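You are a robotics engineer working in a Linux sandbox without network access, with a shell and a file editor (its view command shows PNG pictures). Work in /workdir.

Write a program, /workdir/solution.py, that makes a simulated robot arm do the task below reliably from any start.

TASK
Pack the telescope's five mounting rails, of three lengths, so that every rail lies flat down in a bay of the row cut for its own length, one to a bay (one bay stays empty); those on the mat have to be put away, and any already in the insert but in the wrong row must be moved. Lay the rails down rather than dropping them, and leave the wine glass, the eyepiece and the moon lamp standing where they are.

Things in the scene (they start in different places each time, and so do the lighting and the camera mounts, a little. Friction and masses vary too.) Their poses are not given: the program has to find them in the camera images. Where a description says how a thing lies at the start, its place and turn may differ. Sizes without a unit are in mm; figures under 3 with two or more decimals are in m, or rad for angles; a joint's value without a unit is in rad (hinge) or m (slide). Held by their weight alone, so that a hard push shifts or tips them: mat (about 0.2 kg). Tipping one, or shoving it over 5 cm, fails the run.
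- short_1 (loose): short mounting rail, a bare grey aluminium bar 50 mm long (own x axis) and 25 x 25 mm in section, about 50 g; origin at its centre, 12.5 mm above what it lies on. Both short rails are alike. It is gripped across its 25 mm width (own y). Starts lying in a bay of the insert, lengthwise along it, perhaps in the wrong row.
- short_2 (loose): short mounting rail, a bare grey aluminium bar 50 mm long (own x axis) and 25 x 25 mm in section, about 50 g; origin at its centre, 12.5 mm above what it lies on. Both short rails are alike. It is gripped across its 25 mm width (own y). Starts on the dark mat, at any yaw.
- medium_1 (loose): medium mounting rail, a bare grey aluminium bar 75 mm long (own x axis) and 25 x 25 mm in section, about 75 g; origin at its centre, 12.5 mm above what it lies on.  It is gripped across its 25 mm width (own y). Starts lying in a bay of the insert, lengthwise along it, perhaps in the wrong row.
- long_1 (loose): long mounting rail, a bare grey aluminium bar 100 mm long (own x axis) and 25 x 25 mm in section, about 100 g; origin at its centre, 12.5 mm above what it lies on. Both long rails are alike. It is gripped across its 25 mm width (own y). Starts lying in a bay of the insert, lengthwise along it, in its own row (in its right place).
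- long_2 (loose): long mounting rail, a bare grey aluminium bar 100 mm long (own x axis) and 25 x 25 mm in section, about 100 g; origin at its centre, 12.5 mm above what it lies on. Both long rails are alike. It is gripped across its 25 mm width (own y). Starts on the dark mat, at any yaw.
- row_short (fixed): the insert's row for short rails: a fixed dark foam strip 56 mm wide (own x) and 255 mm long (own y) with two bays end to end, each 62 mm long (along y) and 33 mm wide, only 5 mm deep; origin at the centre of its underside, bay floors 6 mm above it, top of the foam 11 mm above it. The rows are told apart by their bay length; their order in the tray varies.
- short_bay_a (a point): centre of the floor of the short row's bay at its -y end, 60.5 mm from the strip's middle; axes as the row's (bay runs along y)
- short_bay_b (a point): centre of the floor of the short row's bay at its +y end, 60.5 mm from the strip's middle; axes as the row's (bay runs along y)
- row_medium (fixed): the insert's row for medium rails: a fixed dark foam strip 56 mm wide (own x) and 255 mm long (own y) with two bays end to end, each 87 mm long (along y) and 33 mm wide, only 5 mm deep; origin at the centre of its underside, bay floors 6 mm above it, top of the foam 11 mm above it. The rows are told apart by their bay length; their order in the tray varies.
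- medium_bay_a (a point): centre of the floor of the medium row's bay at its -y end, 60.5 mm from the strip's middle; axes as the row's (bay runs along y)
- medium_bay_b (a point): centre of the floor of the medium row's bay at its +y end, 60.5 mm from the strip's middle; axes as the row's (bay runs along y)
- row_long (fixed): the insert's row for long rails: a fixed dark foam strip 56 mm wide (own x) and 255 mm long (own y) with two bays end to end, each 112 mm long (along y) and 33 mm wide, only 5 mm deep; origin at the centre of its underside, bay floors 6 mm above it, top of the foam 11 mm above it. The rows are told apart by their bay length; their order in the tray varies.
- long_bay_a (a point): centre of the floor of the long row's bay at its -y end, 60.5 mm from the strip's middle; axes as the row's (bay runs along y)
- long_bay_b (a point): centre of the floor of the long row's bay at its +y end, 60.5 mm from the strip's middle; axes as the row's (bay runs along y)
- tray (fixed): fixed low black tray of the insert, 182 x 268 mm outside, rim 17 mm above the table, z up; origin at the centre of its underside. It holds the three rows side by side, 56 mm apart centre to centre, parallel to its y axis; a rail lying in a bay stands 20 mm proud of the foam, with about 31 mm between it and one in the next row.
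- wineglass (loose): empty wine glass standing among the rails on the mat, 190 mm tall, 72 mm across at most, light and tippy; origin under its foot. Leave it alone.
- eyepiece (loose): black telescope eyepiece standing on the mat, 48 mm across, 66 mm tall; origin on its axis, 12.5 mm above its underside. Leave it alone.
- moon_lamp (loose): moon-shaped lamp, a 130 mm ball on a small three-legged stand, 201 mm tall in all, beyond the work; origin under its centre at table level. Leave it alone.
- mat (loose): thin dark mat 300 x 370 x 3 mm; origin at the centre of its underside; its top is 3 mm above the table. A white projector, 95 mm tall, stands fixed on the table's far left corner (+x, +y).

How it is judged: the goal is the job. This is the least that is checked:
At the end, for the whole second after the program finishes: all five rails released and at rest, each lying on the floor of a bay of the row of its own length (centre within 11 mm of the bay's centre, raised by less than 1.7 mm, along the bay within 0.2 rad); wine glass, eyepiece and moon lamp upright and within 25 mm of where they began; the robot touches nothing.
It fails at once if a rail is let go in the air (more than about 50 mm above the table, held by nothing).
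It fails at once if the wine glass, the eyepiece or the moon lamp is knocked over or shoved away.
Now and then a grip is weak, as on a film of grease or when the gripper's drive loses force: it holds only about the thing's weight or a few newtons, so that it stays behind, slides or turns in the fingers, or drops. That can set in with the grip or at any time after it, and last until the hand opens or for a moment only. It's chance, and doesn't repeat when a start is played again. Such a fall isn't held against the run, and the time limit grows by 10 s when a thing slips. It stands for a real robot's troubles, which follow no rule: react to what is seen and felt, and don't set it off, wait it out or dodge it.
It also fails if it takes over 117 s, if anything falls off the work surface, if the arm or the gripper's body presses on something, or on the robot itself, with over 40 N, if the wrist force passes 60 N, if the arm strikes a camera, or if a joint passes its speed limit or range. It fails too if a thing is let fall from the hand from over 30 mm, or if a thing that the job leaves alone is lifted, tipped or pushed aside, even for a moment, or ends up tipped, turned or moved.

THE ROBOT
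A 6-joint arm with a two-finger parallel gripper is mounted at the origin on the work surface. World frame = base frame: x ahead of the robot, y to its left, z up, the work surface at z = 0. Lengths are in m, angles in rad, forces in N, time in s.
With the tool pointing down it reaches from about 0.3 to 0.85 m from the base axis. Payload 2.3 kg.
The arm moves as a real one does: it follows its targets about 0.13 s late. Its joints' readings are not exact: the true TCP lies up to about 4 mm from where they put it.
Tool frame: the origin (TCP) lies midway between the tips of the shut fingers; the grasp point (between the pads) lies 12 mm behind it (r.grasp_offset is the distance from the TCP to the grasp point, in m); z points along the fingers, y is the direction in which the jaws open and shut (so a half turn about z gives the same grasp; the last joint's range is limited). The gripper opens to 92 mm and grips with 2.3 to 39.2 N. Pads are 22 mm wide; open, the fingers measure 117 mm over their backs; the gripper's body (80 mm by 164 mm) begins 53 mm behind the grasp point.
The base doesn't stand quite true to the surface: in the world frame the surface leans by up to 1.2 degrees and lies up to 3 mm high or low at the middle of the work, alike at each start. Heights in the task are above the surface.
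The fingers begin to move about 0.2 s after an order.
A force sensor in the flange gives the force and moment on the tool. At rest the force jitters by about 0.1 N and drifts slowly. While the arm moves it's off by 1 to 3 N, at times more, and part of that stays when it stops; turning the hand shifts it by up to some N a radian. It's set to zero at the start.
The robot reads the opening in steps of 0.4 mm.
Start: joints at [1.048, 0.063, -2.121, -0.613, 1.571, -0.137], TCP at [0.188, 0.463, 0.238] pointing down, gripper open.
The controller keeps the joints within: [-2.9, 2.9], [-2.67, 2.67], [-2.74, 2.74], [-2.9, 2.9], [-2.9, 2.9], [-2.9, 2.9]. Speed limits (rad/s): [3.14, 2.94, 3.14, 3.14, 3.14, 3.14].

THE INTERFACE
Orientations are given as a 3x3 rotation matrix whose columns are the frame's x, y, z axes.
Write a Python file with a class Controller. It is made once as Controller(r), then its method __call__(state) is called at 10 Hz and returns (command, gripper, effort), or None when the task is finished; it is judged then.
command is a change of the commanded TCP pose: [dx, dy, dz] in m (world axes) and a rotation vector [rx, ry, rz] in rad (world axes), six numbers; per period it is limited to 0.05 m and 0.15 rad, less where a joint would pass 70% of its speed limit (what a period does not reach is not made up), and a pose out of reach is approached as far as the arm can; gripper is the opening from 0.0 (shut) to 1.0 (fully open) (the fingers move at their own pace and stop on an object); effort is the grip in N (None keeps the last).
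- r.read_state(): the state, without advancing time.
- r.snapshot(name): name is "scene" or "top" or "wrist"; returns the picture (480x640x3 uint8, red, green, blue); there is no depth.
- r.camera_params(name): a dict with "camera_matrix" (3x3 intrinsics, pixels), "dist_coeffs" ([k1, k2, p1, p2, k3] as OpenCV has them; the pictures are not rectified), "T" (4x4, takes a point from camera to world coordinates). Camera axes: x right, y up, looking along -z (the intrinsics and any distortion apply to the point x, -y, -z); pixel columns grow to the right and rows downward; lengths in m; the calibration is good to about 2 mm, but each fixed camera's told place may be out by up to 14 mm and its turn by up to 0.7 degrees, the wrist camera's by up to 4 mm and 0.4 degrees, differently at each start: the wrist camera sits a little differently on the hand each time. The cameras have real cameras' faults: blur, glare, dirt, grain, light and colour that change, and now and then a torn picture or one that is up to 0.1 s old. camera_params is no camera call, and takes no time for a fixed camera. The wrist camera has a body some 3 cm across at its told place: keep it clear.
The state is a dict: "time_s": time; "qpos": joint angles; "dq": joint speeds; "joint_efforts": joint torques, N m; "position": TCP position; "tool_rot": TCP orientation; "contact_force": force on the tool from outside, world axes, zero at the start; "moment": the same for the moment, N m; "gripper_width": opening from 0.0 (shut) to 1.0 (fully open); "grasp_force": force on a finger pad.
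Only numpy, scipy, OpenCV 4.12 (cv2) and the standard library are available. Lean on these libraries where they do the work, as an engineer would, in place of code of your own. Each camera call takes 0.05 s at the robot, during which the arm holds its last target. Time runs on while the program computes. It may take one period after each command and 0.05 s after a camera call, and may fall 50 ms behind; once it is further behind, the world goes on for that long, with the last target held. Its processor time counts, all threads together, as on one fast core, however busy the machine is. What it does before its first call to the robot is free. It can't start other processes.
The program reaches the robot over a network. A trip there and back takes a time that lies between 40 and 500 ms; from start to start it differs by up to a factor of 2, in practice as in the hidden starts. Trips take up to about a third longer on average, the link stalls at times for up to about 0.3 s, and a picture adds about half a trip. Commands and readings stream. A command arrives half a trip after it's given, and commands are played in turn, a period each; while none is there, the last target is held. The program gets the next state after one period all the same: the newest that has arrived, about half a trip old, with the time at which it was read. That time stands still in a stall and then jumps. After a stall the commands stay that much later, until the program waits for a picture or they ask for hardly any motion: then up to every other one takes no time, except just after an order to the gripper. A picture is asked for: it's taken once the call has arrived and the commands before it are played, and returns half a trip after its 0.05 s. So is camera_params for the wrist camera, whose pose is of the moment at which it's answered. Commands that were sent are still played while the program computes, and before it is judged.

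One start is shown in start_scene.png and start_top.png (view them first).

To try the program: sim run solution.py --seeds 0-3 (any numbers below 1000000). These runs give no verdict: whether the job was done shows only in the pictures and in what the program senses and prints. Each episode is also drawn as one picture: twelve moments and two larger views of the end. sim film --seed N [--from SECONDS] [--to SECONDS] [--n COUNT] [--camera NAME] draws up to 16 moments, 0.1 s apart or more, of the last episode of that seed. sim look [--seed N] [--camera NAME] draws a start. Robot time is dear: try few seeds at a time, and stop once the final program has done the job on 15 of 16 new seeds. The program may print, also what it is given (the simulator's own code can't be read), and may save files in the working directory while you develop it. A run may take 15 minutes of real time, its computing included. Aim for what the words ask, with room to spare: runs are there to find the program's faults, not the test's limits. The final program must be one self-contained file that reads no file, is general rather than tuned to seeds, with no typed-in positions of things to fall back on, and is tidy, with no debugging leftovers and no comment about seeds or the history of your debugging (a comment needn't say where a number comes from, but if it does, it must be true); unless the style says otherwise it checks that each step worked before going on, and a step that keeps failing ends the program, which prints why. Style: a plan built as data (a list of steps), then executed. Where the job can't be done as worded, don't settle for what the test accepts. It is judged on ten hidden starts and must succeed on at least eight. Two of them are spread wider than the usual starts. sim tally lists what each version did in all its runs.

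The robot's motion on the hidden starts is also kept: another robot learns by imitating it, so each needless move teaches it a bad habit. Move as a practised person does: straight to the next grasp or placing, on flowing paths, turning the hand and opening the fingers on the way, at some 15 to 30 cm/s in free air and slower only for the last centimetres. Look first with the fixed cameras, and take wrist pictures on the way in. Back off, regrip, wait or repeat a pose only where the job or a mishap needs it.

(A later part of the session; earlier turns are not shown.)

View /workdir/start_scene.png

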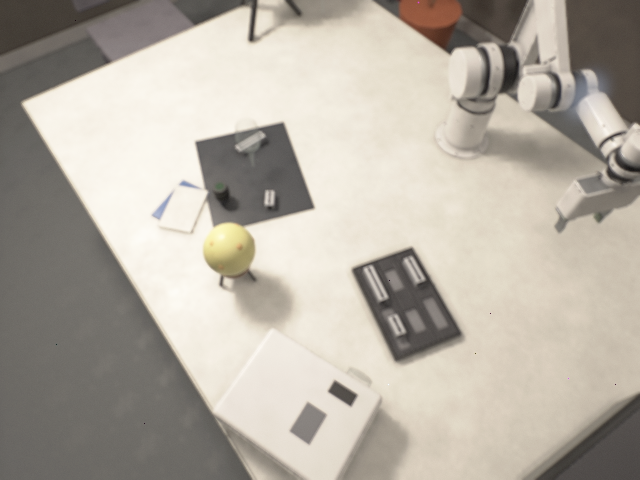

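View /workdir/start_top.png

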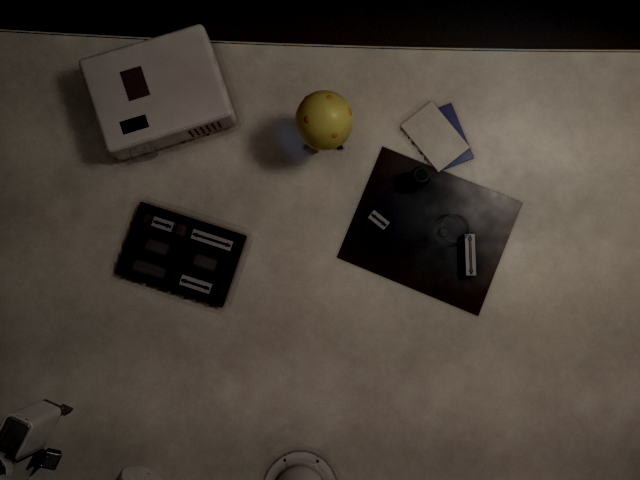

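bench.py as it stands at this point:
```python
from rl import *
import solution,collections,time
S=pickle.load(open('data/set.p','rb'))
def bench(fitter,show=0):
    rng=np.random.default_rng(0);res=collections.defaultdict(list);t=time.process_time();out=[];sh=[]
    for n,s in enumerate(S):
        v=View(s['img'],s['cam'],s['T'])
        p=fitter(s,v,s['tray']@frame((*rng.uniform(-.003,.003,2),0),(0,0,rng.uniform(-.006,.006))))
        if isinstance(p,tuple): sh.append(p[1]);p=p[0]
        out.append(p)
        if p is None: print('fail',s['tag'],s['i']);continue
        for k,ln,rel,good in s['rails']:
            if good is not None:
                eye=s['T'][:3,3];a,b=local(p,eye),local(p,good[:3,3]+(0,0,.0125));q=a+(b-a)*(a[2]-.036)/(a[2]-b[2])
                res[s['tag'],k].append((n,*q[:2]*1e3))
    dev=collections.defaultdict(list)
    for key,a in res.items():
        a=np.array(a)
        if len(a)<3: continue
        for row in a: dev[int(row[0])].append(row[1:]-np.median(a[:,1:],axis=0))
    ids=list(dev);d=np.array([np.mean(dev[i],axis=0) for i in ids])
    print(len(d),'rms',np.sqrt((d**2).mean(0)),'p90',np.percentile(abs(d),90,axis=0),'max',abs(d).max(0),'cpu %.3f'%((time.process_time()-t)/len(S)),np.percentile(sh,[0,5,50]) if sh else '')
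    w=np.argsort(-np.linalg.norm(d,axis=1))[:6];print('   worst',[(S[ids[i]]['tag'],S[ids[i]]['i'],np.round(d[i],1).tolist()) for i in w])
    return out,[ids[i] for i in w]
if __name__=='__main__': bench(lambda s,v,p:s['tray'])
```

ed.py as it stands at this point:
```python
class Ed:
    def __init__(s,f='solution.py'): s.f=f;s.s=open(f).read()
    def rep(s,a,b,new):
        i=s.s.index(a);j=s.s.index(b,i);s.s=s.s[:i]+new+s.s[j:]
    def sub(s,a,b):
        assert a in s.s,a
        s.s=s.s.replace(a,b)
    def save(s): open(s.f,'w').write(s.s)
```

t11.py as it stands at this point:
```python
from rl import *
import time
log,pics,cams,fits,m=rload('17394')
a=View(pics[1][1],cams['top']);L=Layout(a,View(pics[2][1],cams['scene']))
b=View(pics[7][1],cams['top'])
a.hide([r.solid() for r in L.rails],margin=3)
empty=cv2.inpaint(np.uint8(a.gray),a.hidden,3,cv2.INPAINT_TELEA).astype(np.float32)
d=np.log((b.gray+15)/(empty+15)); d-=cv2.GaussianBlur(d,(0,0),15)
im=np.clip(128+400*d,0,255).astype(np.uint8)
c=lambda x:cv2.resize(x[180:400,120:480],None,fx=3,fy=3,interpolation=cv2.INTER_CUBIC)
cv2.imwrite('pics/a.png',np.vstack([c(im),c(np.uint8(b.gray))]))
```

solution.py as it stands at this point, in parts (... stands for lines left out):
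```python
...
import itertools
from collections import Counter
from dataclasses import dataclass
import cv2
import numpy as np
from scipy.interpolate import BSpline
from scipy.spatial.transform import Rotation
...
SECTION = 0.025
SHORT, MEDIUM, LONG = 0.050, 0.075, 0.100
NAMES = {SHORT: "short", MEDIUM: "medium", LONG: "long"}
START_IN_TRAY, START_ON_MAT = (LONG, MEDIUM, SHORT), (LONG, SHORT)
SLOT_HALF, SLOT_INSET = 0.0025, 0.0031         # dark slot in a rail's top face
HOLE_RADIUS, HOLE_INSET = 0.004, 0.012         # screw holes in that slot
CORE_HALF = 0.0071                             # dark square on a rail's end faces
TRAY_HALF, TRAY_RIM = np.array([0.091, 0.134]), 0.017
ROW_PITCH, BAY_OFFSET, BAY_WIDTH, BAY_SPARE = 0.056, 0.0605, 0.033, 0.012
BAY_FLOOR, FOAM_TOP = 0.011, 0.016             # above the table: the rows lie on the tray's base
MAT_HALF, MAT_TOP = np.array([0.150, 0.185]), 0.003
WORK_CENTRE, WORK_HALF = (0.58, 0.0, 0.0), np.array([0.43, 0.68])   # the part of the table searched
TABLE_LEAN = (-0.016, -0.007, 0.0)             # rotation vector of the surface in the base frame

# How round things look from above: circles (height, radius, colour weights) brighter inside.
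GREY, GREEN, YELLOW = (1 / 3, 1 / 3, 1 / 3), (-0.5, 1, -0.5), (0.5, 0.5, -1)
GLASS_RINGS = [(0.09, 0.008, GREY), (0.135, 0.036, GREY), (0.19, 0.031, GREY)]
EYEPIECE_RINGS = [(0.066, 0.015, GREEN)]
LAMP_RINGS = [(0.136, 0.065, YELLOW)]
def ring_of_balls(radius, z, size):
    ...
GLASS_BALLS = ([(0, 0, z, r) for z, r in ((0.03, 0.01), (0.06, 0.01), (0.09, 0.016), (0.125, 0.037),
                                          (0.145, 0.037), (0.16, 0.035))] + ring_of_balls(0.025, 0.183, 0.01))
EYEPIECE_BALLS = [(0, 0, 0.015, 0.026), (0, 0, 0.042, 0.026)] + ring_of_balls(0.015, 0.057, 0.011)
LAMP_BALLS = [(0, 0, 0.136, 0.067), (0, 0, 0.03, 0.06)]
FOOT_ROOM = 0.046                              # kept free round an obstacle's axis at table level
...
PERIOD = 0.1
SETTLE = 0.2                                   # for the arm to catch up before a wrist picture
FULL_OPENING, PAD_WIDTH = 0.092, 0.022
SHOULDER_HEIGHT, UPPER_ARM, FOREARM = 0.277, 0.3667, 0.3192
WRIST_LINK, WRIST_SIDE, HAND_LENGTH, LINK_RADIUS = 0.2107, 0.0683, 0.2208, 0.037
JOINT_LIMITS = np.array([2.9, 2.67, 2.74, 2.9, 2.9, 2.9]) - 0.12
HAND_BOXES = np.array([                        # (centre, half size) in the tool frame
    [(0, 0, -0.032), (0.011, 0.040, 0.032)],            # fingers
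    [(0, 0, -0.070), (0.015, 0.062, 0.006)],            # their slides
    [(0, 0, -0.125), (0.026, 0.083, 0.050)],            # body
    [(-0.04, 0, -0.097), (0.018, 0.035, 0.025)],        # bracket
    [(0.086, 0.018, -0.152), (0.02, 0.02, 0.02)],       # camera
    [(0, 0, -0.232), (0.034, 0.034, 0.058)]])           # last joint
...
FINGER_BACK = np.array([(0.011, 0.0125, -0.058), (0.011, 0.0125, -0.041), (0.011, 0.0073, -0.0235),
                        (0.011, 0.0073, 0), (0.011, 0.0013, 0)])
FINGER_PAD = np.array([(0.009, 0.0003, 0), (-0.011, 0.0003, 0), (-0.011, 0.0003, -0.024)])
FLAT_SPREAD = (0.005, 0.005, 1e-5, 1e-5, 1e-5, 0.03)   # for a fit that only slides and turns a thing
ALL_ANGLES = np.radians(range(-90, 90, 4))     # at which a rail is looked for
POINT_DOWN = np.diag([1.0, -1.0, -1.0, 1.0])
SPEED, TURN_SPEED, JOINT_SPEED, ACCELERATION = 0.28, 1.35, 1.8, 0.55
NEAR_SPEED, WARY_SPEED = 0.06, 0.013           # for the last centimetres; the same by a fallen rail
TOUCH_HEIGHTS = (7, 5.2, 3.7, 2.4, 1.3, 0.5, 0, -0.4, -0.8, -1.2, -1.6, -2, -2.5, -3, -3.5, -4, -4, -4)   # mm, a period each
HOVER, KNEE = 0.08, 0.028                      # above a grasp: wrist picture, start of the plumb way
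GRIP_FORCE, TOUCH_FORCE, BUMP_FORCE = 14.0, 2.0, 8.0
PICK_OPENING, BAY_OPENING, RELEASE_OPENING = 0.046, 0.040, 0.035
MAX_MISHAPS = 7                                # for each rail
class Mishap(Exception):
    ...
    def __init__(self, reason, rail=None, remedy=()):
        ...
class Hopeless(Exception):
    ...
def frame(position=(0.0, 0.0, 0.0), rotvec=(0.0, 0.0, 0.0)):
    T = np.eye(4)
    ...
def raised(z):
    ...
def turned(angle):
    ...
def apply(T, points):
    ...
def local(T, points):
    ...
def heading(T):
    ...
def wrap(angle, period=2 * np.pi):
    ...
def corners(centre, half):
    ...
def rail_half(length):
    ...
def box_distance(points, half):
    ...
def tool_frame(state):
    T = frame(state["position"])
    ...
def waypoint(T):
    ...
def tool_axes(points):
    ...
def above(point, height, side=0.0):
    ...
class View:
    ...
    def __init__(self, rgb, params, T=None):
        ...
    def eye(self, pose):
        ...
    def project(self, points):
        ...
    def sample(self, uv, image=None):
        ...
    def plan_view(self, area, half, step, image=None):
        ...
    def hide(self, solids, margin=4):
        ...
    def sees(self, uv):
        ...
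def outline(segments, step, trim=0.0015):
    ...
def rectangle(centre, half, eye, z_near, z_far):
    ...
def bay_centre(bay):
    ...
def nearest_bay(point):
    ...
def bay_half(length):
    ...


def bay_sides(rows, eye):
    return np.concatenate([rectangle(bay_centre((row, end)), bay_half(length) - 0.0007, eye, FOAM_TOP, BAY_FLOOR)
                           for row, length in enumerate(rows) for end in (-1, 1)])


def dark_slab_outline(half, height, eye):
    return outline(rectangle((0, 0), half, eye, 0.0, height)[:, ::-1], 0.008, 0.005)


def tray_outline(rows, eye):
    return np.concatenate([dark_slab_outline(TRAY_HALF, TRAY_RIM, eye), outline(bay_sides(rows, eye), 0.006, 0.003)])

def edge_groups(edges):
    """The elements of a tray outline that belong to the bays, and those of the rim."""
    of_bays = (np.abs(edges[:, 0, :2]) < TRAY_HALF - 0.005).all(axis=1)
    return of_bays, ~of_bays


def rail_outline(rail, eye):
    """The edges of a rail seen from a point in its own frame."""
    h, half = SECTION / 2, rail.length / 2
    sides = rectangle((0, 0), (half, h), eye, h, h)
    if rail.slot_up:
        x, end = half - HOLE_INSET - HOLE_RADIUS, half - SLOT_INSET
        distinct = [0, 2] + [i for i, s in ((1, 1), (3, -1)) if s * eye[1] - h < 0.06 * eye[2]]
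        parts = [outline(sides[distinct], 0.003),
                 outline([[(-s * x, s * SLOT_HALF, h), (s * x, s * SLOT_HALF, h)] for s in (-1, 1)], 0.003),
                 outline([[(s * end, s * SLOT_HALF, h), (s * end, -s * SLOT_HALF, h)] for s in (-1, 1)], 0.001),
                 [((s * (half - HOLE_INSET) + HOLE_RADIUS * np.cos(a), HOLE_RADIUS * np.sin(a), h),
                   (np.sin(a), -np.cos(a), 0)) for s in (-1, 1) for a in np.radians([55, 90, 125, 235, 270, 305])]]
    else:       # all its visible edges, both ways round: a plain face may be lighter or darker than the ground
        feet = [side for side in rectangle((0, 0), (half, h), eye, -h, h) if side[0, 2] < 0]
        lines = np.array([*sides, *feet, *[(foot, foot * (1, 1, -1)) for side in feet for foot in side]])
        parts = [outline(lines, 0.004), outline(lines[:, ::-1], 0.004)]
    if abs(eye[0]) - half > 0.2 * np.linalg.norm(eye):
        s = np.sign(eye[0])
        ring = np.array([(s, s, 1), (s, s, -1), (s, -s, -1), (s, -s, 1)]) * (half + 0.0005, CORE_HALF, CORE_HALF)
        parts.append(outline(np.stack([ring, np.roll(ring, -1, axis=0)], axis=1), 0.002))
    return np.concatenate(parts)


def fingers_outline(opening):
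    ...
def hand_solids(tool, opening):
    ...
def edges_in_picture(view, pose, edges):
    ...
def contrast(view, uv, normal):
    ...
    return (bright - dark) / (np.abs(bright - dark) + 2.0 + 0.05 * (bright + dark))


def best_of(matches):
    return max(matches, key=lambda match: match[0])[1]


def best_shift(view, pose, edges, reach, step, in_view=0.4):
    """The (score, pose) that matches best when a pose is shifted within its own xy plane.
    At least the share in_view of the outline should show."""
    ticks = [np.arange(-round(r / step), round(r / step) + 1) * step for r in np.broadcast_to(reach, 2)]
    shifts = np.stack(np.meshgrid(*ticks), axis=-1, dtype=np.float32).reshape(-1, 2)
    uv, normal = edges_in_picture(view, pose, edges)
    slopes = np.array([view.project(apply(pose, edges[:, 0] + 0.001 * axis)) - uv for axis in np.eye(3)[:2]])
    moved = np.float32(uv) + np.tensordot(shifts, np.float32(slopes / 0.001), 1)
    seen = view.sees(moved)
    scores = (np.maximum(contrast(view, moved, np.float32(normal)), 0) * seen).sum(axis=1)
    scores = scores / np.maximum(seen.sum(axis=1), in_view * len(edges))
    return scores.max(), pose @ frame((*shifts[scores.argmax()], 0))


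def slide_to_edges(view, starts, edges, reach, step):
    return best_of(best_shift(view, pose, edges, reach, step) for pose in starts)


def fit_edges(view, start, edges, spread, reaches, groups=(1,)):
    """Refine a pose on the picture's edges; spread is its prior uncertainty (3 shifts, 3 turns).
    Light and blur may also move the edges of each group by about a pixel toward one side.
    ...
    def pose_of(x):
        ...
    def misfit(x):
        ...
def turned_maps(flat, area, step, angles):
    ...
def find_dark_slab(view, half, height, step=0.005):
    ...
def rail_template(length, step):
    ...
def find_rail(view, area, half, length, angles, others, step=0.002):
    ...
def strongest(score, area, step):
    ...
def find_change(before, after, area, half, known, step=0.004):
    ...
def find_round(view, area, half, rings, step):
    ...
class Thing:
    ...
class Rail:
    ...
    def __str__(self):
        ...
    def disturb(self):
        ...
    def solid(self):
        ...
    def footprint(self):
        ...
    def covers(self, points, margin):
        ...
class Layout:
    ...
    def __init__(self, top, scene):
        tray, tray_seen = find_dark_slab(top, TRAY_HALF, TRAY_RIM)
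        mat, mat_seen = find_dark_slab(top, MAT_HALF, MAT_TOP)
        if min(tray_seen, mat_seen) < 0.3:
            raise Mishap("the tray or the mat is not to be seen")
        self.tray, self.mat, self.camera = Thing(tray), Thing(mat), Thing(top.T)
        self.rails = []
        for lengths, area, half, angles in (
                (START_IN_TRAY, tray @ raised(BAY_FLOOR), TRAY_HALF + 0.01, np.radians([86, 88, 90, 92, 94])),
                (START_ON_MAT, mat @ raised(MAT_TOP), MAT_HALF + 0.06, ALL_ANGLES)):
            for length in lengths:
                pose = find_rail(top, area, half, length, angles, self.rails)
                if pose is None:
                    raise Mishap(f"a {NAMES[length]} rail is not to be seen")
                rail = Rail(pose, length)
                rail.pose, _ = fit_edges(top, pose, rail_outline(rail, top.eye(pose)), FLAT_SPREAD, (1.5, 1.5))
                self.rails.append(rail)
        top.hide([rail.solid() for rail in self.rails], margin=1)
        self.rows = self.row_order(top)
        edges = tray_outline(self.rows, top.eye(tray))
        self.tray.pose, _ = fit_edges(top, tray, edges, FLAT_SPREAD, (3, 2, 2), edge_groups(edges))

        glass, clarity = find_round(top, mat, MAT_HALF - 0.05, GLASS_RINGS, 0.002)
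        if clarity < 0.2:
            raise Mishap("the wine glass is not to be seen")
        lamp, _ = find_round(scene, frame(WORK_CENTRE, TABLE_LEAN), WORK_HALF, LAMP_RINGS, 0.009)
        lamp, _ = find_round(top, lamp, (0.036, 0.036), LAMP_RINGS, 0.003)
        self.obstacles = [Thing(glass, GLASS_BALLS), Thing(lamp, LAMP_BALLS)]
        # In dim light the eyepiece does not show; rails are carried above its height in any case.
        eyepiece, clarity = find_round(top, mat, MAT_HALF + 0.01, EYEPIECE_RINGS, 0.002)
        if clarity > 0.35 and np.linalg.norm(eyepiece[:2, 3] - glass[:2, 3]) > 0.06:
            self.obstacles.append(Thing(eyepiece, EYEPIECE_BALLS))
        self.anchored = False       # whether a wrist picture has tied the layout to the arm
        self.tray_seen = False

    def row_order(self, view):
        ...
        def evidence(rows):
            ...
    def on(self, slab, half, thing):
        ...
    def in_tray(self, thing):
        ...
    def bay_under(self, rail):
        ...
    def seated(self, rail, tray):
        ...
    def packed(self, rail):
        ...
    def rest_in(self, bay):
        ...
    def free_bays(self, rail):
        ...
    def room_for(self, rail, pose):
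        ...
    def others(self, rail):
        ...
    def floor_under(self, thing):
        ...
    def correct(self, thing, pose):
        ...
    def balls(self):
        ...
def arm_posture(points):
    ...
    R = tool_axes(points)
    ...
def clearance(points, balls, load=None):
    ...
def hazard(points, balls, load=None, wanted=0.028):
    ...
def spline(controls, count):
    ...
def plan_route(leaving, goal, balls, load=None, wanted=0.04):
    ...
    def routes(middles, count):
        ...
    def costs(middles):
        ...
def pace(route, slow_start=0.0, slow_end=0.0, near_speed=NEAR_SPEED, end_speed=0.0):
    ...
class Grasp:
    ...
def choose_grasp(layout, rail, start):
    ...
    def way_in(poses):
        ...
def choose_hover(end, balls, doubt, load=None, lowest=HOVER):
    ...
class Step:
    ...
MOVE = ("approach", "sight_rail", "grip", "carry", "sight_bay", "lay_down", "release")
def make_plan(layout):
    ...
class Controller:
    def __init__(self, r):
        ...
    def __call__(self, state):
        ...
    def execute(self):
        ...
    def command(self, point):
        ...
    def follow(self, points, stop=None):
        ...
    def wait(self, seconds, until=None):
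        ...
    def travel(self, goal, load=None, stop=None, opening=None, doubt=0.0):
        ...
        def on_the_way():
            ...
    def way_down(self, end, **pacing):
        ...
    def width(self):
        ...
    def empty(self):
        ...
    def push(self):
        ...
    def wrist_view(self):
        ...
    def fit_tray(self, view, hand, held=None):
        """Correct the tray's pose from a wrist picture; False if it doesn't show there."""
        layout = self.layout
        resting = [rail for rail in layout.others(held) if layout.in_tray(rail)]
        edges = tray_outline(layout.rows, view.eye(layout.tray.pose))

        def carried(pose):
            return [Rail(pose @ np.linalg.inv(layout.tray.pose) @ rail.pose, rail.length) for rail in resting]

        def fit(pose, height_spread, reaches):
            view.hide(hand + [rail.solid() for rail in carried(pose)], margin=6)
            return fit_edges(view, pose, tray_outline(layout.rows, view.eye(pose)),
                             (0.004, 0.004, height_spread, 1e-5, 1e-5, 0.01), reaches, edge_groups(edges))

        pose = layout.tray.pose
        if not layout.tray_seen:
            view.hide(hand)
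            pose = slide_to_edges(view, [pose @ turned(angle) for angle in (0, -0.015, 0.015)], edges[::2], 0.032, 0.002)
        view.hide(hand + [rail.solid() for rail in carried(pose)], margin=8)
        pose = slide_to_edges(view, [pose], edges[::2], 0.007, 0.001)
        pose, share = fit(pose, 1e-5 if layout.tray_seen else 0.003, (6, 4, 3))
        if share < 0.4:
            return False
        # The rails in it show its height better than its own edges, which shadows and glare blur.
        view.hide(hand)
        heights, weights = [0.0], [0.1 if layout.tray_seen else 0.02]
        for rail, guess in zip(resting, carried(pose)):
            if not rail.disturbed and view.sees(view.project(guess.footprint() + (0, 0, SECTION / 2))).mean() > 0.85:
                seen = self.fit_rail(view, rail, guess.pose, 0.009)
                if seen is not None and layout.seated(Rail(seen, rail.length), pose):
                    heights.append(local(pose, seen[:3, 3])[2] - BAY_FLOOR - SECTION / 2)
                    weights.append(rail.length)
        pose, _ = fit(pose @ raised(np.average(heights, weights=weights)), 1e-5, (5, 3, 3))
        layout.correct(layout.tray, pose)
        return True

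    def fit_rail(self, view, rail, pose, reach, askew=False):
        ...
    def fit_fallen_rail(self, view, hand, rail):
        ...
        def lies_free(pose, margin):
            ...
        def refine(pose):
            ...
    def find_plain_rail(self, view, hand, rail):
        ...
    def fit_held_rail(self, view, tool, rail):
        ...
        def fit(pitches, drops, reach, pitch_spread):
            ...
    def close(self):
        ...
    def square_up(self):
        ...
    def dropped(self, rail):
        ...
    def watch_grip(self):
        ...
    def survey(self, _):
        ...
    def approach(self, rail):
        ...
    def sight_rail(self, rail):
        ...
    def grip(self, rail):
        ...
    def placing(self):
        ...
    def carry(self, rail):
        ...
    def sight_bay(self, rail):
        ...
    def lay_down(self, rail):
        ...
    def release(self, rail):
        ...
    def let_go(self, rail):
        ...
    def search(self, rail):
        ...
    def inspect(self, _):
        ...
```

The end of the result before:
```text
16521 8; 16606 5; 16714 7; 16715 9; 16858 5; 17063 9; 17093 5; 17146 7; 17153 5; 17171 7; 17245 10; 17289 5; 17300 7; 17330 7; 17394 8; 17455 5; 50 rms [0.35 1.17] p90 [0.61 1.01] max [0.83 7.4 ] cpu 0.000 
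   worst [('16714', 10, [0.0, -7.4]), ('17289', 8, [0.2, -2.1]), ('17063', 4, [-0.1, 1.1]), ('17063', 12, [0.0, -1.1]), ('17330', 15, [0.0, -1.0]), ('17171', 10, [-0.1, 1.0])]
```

```bash
cd /workdir && cat > b2.py <<'E'
from bench import *
def model(rows,eye,rim,groove,endstep,gw=.0009,gy=.1282,gx=.0848):
    sides=bay_sides(rows,eye)
    parts=[(outline(sides[0::2],.006,.003),0),(outline(sides[1::2],endstep,.003),0)]
    if rim: parts.append((outline(rectangle((0,0),TRAY_HALF,eye,0.0,TRAY_RIM)[:,::-1],rim,.005),1))
    if groove:
        g=np.array([gx,gy])
        parts.append((outline(rectangle((0,0),g-gw,eye,FOAM_TOP,FOAM_TOP),groove,.005),2))
        parts.append((outline(rectangle((0,0),g+gw,eye,FOAM_TOP,FOAM_TOP)[:,::-1],groove,.005),2))
    e=np.concatenate([p for p,_ in parts]);g=np.concatenate([[k]*len(p) for p,k in parts])
    return e,[g==k for k in np.unique(g)]
def make(*a,**k):
    def f(s,v,p):
        sol=lambda p:[Rail(p@rel if good is None else good,ln).solid() for _,ln,rel,good in s['rails']]
        e,g=model(s['rows'],v.eye(p),*a,**k)
        v.hide(s['hand']+sol(p),margin=8)
        p=slide_to_edges(v,[p],e,.007,.001)
        v.hide(s['hand']+sol(p),margin=6)
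        p,sh=fit_edges(v,p,e,(0.004, 0.004, 1e-5, 1e-5, 1e-5, 0.01),(6,4,3),g)
        return fit_edges(v,p,e,(0.004, 0.004, 1e-5, 1e-5, 1e-5, 0.01),(5,3,3),g)
    return f
if __name__=='__main__':
    R={}
    for a in [(.008,0,.006),(0,0,.003),(0,.008,.003),(0,.006,.006),(.024,.008,.003),(.008,.008,.003)]:
        print(a);R[a]=bench(make(*a))[0]
    ks=list(R)
    for a in ks:
        d=np.array([local(q,p[:3,3])[:2] for p,q in zip(R[a],R[ks[2]])])*1e3
        print(a,'vs groove+bays: rms',np.sqrt((d**2).mean(0)),'max',abs(d).max(0),[(S[i]['tag'],S[i]['i']) for i in np.where(abs(d).max(1)>2.5)[0]])
E
python3 b2.py
```

```text
(0.008, 0, 0.006)
50 rms [0.36 1.63] p90 [0.68 1.02] max [0.92 8.24] cpu 0.015 [0.6  0.67 0.82]
   worst [('17300', 16, [-0.3, -8.2]), ('16714', 10, [0.0, -7.4]), ('17171', 10, [-0.0, 1.6]), ('17289', 8, [0.2, -1.3]), ('17300', 19, [0.1, 1.1]), ('16714', 6, [-0.7, 0.7])]
(0, 0, 0.003)
50 rms [0.44 1.51] p90 [0.5  1.09] max [2.18 9.88] cpu 0.014 [0.3  0.43 0.77]
   worst [('17300', 16, [-0.3, -9.9]), ('16714', 8, [2.2, 0.5]), ('17330', 15, [0.0, -1.8]), ('16714', 10, [0.0, -1.5]), ('17146', 16, [0.0, 1.4]), ('17063', 13, [-0.4, 1.1])]
(0, 0.008, 0.003)
50 rms [0.27 1.83] p90 [0.44 0.71] max [ 1.06 12.39] cpu 0.019 [0.36 0.6  0.76]
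   worst [('17300', 16, [0.1, -12.4]), ('16521', 13, [0.0, -2.7]), ('17146', 19, [-1.1, 0.7]), ('17289', 8, [0.0, -1.2]), ('17245', 11, [0.0, -1.1]), ('17300', 19, [0.0, 0.7])]
(0, 0.006, 0.006)
50 rms [0.36 0.69] p90 [0.49 0.68] max [1.56 3.94] cpu 0.019 [0.43 0.58 0.79]
   worst [('17300', 16, [0.2, -3.9]), ('17245', 10, [1.6, 0.7]), ('17289', 8, [0.0, -1.4]), ('17146', 19, [-1.0, 0.7]), ('17171', 10, [-0.4, 0.9]), ('17330', 13, [0.9, -0.3])]
(0.024, 0.008, 0.003)
50 rms [0.26 1.72] p90 [0.41 0.56] max [ 0.94 11.93] cpu 0.021 [0.39 0.6  0.77]
   worst [('17300', 16, [0.0, -11.9]), ('17289', 8, [0.0, -1.2]), ('17146', 12, [0.9, -0.6]), ('17245', 11, [-0.1, -1.0]), ('17146', 19, [-0.7, 0.4]), ('17300', 19, [0.0, 0.8])]
(0.008, 0.008, 0.003)
50 rms [0.23 1.33] p90 [0.39 0.58] max [0.63 9.14] cpu 0.023 [0.54 0.65 0.79]
   worst [('17300', 16, [0.0, -9.1]), ('17289', 8, [0.0, -1.2]), ('17245', 11, [-0.1, -1.0]), ('17300', 19, [0.2, 0.9]), ('17171', 10, [-0.3, 0.6]), ('17394', 11, [0.6, 0.2])]
(0.008, 0, 0.006) vs groove+bays: rms [0.67 1.18] max [2.1 7.6] [('16521', 13), ('16714', 10), ('16858', 10), ('17093', 10), ('17153', 6), ('17300', 16)]
(0, 0, 0.003) vs groove+bays: rms [0.94 1.  ] max [2.82 3.17] [('16714', 3), ('17153', 9), ('17455', 9)]
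(0, 0.008, 0.003) vs groove+bays: rms [0. 0.] max [0. 0.] []
(0, 0.006, 0.006) vs groove+bays: rms [0.26 1.43] max [1.62 8.59] [('16521', 13), ('16858', 4), ('17093', 7), ('17300', 16), ('17455', 4), ('17455', 8)]
(0.024, 0.008, 0.003) vs groove+bays: rms [0.18 0.5 ] max [1.14 3.58] [('16521', 13), ('16858', 10)]
(0.008, 0.008, 0.003) vs groove+bays: rms [0.29 0.74] max [1.72 3.93] [('16521', 13), ('16858', 10), ('17093', 10), ('17300', 16)]
```

```bash
cd /workdir && cat > b3.py <<'E'
from b2 import *
out,_=bench(make(.008,.008,.003))
def draw(s,p,e,k=1.):
    v=View(s['img'],s['cam'],s['T'])
    v.hide(s['hand']+[Rail(p@rel if good is None else good,ln).solid() for _,ln,rel,good in s['rails']],margin=6)
    im=cv2.resize(ld.g(s['img'],.6),None,fx=k,fy=k,interpolation=cv2.INTER_CUBIC);uv=v.project(apply(p,e[:,0]))
    for u in uv[v.sees(uv)]: cv2.circle(im,tuple(np.round(((u+.5)*k-.5)*8).astype(int)),9,(0,0,255),-1,cv2.LINE_AA,3)
    cv2.putText(im,'%s %d'%(s['tag'],s['i']),(5,25),0,.8,(255,0,0),2);return im
o=[draw(s,p,model(s['rows'],local(p,s['T'][:3,3]),.008,.008,.003)[0],1.5) for s,p in zip(S,out) if (s['tag'],s['i']) in [('17300',16),('16521',13),('16858',10),('17093',10)]]
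cv2.imwrite('pics/a.png',ld.grid(o,2))
E
python3 b3.py
```

View /workdir/pics/a.png

```text
50 rms [0.23 1.33] p90 [0.39 0.58] max [0.63 9.14] cpu 0.022 [0.54 0.65 0.79]
   worst [('17300', 16, [0.0, -9.1]), ('17289', 8, [0.0, -1.2]), ('17245', 11, [-0.1, -1.0]), ('17300', 19, [0.2, 0.9]), ('17171', 10, [-0.3, 0.6]), ('17394', 11, [0.6, 0.2])]
```

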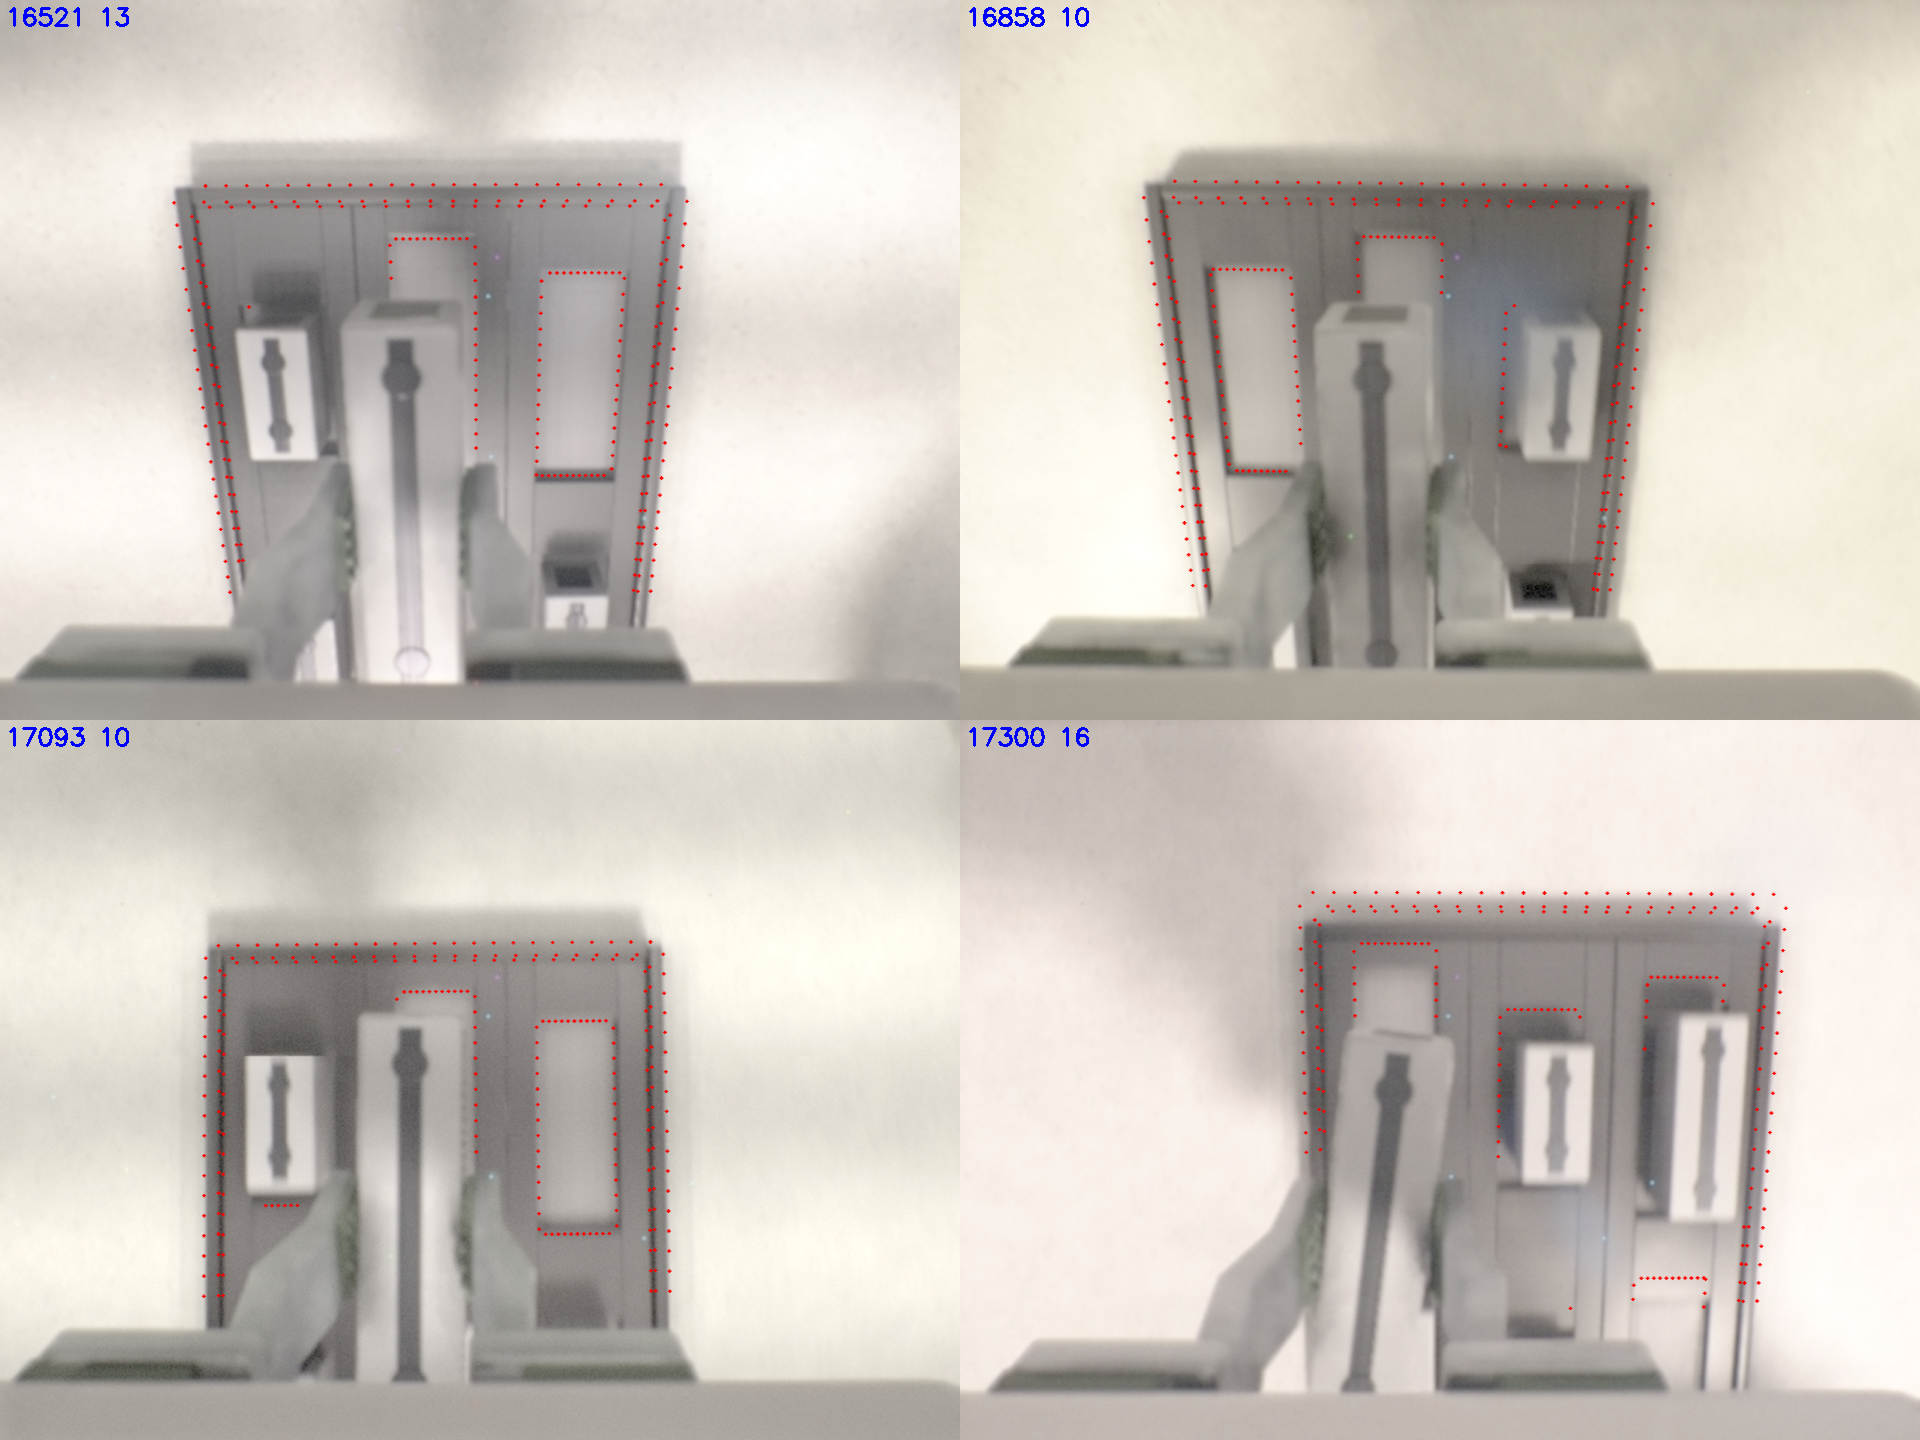

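```bash
cd /workdir && cat > b4.py <<'E'
from b2 import *
ref,_=bench(make(.008,.008,.003))
for n,s in enumerate(S):
    if (s['tag'],s['i'])==('17300',16): ref[n]=s['tray']
pickle.dump(ref,open('data/ref.p','wb'))
prev={};D=[]
for s,p in zip(S,ref):
    if s['tag'] in prev: D.append(local(prev[s['tag']],p[:3,3])*1e3)
    prev[s['tag']]=p
D=np.abs(D);print('consecutive',np.percentile(D,[50,90,97,100],axis=0))
def mod(rows,eye,rim,inner,outer,endstep):
    sides=bay_sides(rows,eye);g=np.array([.0848,.1282])
    parts=[outline(sides[0::2],.006,.003),outline(sides[1::2],endstep,.003)]
    if rim: parts.append(outline(rectangle((0,0),TRAY_HALF,eye,0.0,TRAY_RIM)[:,::-1],rim,.005))
    if inner: parts.append(outline(rectangle((0,0),g-.0009,eye,FOAM_TOP,FOAM_TOP),inner,.005))
    if outer: parts.append(outline(rectangle((0,0),g+.0009,eye,FOAM_TOP,FOAM_TOP)[:,::-1],outer,.005))
    return np.concatenate(parts)
V=[]
for s,p in zip(S,ref):
    v=View(s['img'],s['cam'],s['T']);v.hide(s['hand']+[Rail(p@rel if good is None else good,ln).solid() for _,ln,rel,good in s['rails']],margin=8);V.append(v)
ys=np.arange(-14,14.1,1)*1e-3
for a in [(.008,0,0,.006),(.008,.008,.008,.003),(.008,.008,0,.003),(.008,.005,0,.003),(.016,.008,0,.003),(.016,.008,.016,.003),(.016,.008,0,.002),(0,.008,0,.003)]:
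  for floor in (0,-.5,-1):
    marg=[]
    for s,p,v in zip(S,ref,V):
        e=mod(s['rows'],v.eye(p),*a);uv,nn=edges_in_picture(v,p,e)
        mv=np.array([v.project(apply(p,e[:,0]+(0,y,0))) for y in ys]);seen=v.sees(mv)
        sc=(np.maximum(contrast(v,mv,nn),floor)*seen).sum(1)/np.maximum(seen.sum(1),.4*len(e))
        marg.append((sc[abs(ys)<.0025].max()-sc[abs(ys)>.0045].max())*seen.sum(1).mean()/len(e))
    marg=np.array(marg);print(a,floor,(marg<0).sum(),np.round(np.sort(marg)[:5]*100,1),np.round(np.median(marg)*100,1),[(S[i]['tag'],S[i]['i']) for i in np.argsort(marg)[:2]])
E
python3 b4.py
```

```text
50 rms [0.23 1.33] p90 [0.39 0.58] max [0.63 9.14] cpu 0.022 [0.54 0.65 0.79]
   worst [('17300', 16, [0.0, -9.1]), ('17289', 8, [0.0, -1.2]), ('17245', 11, [-0.1, -1.0]), ('17300', 19, [0.2, 0.9]), ('17171', 10, [-0.3, 0.6]), ('17394', 11, [0.6, 0.2])]
consecutive [[0.87 0.89 0.41]
 [2.12 3.29 1.24]
 [2.81 4.83 1.61]
 [3.92 7.01 2.7 ]]
(0.008, 0, 0, 0.006) 0 2 [-1.1 -0.4  0.9  1.1  1.2] 4.4 [('16714', 10), ('17300', 16)]
(0.008, 0, 0, 0.006) -0.5 1 [-0.7  0.2  0.3  0.8  1.1] 4.7 [('16714', 10), ('17300', 16)]
(0.008, 0, 0, 0.006) -1 2 [-0.7 -0.2  0.3  0.8  0.9] 4.7 [('16714', 10), ('17300', 3)]
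(0.008, 0.008, 0.008, 0.003) 0 0 [0.3 0.4 1.5 1.9 2. ] 5.5 [('17300', 16), ('17093', 10)]
(0.008, 0.008, 0.008, 0.003) -0.5 0 [0.6 1.1 2.2 2.2 2.4] 6.3 [('16714', 3), ('17093', 10)]
(0.008, 0.008, 0.008, 0.003) -1 0 [0.6 1.4 1.8 2.2 2.4] 6.4 [('16714', 3), ('17093', 10)]
(0.008, 0.008, 0, 0.003) 0 0 [0.3 0.7 1.8 2.1 2.1] 6.6 [('16714', 10), ('17300', 16)]
(0.008, 0.008, 0, 0.003) -0.5 0 [0.7 1.8 2.3 2.3 2.4] 7.4 [('16714', 10), ('16714', 3)]
(0.008, 0.008, 0, 0.003) -1 0 [0.7 1.8 1.8 2.2 2.3] 7.5 [('16714', 10), ('16714', 3)]
(0.008, 0.005, 0, 0.003) 0 0 [0.9 1.  1.6 1.7 2.6] 6.5 [('16714', 10), ('17300', 16)]
(0.008, 0.005, 0, 0.003) -0.5 0 [1.3 1.4 2.1 2.5 2.5] 7.2 [('16714', 10), ('16714', 3)]
(0.008, 0.005, 0, 0.003) -1 0 [1.2 1.4 1.7 2.3 2.5] 7.2 [('16714', 10), ('16714', 3)]
(0.016, 0.008, 0, 0.003) 0 0 [0.8 0.8 1.6 1.9 2.1] 6.9 [('17300', 16), ('16714', 10)]
(0.016, 0.008, 0, 0.003) -0.5 0 [1.2 1.9 2.  2.3 2.3] 7.5 [('16714', 10), ('17300', 16)]
(0.016, 0.008, 0, 0.003) -1 0 [1.2 1.8 2.  2.2 2.2] 7.6 [('16714', 10), ('17300', 16)]
(0.016, 0.008, 0.016, 0.003) 0 0 [0.3 0.6 1.3 1.5 2.3] 6.2 [('17300', 16), ('17093', 10)]
(0.016, 0.008, 0.016, 0.003) -0.5 0 [1.2 1.8 2.2 2.3 2.5] 7.1 [('17093', 10), ('16714', 10)]
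(0.016, 0.008, 0.016, 0.003) -1 0 [1.5 1.8 2.2 2.3 2.4] 7.1 [('17093', 10), ('16714', 10)]
(0.016, 0.008, 0, 0.002) 0 0 [0.5 0.7 1.4 1.8 2.3] 7.8 [('17300', 16), ('16714', 10)]
(0.016, 0.008, 0, 0.002) -0.5 0 [1.5 1.7 1.8 2.2 2.3] 8.5 [('16714', 10), ('17093', 10)]
(0.016, 0.008, 0, 0.002) -1 0 [1.4 1.7 1.7 2.1 2.3] 8.4 [('16714', 10), ('17300', 16)]
(0, 0.008, 0, 0.003) 0 0 [0.5 0.5 0.9 1.1 1.2] 6.3 [('16714', 10), ('17300', 16)]
(0, 0.008, 0, 0.003) -0.5 0 [1.1 1.4 1.6 1.9 1.9] 7.3 [('16714', 10), ('17093', 10)]
(0, 0.008, 0, 0.003) -1 0 [1.  1.4 1.5 1.8 1.8] 7.2 [('16714', 10), ('17093', 10)]
```

```bash
cd /workdir && cp solution.py v13.py && python3 - <<'E'
from ed import Ed
e=Ed()
e.sub("ROW_PITCH, BAY_OFFSET,","INSERT_HALF = np.array([0.084, 0.1275])        # the three rows together; a dark groove runs round them\nROW_PITCH, BAY_OFFSET,")
e.rep("def dark_slab_outline","def rail_outline",'''def dark_slab_outline(half, height, eye, step=0.008):
    return outline(rectangle((0, 0), half, eye, 0.0, height)[:, ::-1], step, 0.005)


def tray_outline(rows, eye):
    """The tray's outline, and for each element whether it belongs to the bays, the insert or the rim.
    The rim counts least, as its shadow looks much like it."""
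    sides = bay_sides(rows, eye)
    parts = [np.concatenate([outline(sides[0::2], 0.006, 0.003), outline(sides[1::2], 0.003, 0.003)]),
             outline(rectangle((0, 0), INSERT_HALF, eye, FOAM_TOP, FOAM_TOP), 0.008, 0.005),
             dark_slab_outline(TRAY_HALF, TRAY_RIM, eye, 0.016)]
    return np.concatenate(parts), np.repeat(np.eye(3), [len(part) for part in parts], axis=1)


''')
e.sub('''def best_shift(view, pose, edges, reach, step, in_view=0.4):''','''def best_shift(view, pose, edges, reach, step, in_view=0.4, penalty=0.0):''')
e.sub('''    At least the share in_view of the outline should show."""''','''    At least the share in_view of the outline should show; penalty is the most that an edge
    which is the wrong way round counts against it."""''')
e.sub("np.float32(normal)), 0) * seen)","np.float32(normal)), -penalty) * seen)")
e.sub('''def slide_to_edges(view, starts, edges, reach, step):
    return best_of(best_shift(view, pose, edges, reach, step) for pose in starts)''','''def slide_to_edges(view, starts, edges, reach, step, penalty=0.0):
    return best_of(best_shift(view, pose, edges, reach, step, penalty=penalty) for pose in starts)''')
e.sub('''        edges = tray_outline(self.rows, top.eye(tray))
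        self.tray.pose, _ = fit_edges(top, tray, edges, FLAT_SPREAD, (3, 2, 2), edge_groups(edges))''','''        edges, groups = tray_outline(self.rows, top.eye(tray))
        self.tray.pose, _ = fit_edges(top, tray, edges, FLAT_SPREAD, (3, 2, 2), groups)''')
e.sub("        edges = tray_outline(layout.rows, view.eye(layout.tray.pose))","        edges, groups = tray_outline(layout.rows, view.eye(layout.tray.pose))")
e.sub('''            return fit_edges(view, pose, tray_outline(layout.rows, view.eye(pose)),
                             (0.004, 0.004, height_spread, 1e-5, 1e-5, 0.01), reaches, edge_groups(edges))''','''            return fit_edges(view, pose, tray_outline(layout.rows, view.eye(pose))[0],
                             (0.004, 0.004, height_spread, 1e-5, 1e-5, 0.01), reaches, groups)''')
e.sub("edges[::2], 0.032, 0.002)","edges[::2], 0.032, 0.002)")
e.sub("pose = slide_to_edges(view, [pose], edges[::2], 0.007, 0.001)","pose = slide_to_edges(view, [pose], edges, 0.007, 0.001, penalty=0.5)")
e.save()
E
cat > b5.py <<'E'
from bench import *
ref=pickle.load(open('data/ref.p','rb'))
def real(first):
    def f(s,v,p):
        L=Layout.__new__(Layout);L.rows=s['rows'];L.tray_seen=not first;L.anchored=True
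        if first: p=p@frame(np.random.uniform(-1,1,3)*(.02,.02,.005),(0,0,np.random.uniform(-.015,.015)))
        L.tray=Thing(p);L.mat=L.camera=Thing(frame((0,-1,0)));L.obstacles=[]
        L.rails=[Rail(p@(rel if good is None else np.linalg.inv(s['tray'])@good),ln) for _,ln,rel,good in s['rails']]
        C=Controller.__new__(Controller);C.layout=L
        return L.tray.pose if C.fit_tray(v,s['hand']) else None
    return f
for first in (0,1,1):
    out,_=bench(real(first))
    d=np.array([local(q,p[:3,3]) if p is not None else (0,0,0) for p,q in zip(out,ref)])*1e3
    print('vs ref',np.sqrt((d**2).mean(0)),[(S[i]['tag'],S[i]['i'],S[i]['held'],np.round(d[i],1).tolist()) for i in np.where(abs(d[:,:2]).max(1)>2.5)[0]])
import v13
for tag in sorted({s['tag'] for s in S}):
    log,pics,cams,fits,m=rload(tag);o=[]
    for M in (v13,solution):
        L=M.Layout(M.View(pics[1][1],cams['top']),M.View(pics[2][1],cams['scene']));o.append(local(L.tray.pose,L.rails[0].pose[:3,3])[:2]*1e3)
    w=[local(p,g[:3,3])[:2]*1e3 for s,p in zip(S,ref) if s['tag']==tag for k,ln,rel,g in s['rails'] if k==0 and g is not None]
    if w: print(tag,o[0]-np.median(w,axis=0),o[1]-np.median(w,axis=0))
E
python3 b5.py
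```

```text
50 rms [0.27 0.52] p90 [0.4  0.81] max [0.99 2.05] cpu 0.033 
   worst [('17289', 8, [0.2, -2.0]), ('16521', 13, [-0.2, -1.7]), ('17300', 16, [-0.4, 1.1]), ('17245', 11, [-0.1, -1.1]), ('17063', 6, [-1.0, -0.0]), ('17330', 15, [0.0, -0.9])]
vs ref [0.28 0.46 0.53] []
fail 17300 16
47 rms [0.41 1.18] p90 [0.54 0.9 ] max [2.06 6.92] cpu 0.143 
   worst [('17289', 8, [0.4, 6.9]), ('16521', 8, [-0.0, -2.6]), ('17394', 8, [-2.1, 0.8]), ('17289', 6, [-0.3, -1.7]), ('17394', 9, [-0.2, -1.1]), ('16521', 14, [0.2, 1.0])]
vs ref [0.45 1.25 1.53] [('16521', 8, False, [-0.3, 3.4, 1.1]), ('17289', 8, True, [1.2, -10.5, -4.8])]
50 rms [1.39 2.15] p90 [0.71 0.95] max [ 9.3  12.99] cpu 0.145 
   worst [('16714', 10, [-0.1, 13.0]), ('17300', 16, [-9.3, 1.9]), ('17289', 8, [0.4, 6.9]), ('17394', 8, [-2.1, 0.8]), ('16521', 13, [-0.7, -1.9]), ('17063', 6, [-1.1, -0.4])]
vs ref [0.92 1.53 1.52] [('16714', 10, True, [2.6, -9.9, 4.1]), ('17289', 8, True, [1.2, -10.5, -4.8]), ('17300', 16, True, [8.2, -2.0, 0.3])]
16521 [ 0.5  -0.48] [ 0.41 -0.81]
16606 [-0.22 -0.12] [ 0.29 -0.06]
16714 [0.24 0.4 ] [0.56 0.59]
16715 [-0.25  1.79] [ 1.24 -0.44]
16858 [-0.38 -1.2 ] [-0.08 -1.02]
17063 [-0.28  0.02] [ 0.43 -0.25]
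17093 [ 0.36 -0.61] [ 0.26 -0.05]
17146 [ 1.38 -0.01] [ 1.14 -0.05]
17153 [ 0.77 -0.52] [0.71 0.04]
17171 [-0.09 -0.25] [-0.09 -0.59]
17245 [ 0.68 -0.21] [ 0.42 -0.81]
17289 [-1.42 -1.04] [-1.35 -0.33]
17300 [1.05 0.89] [0.96 0.96]
17330 [ 0.07 -1.38] [ 0.22 -2.16]
17394 [-0.51 -0.23] [ 0.19 -0.59]
17455 [-0.15  0.32] [-0.22  0.27]
```

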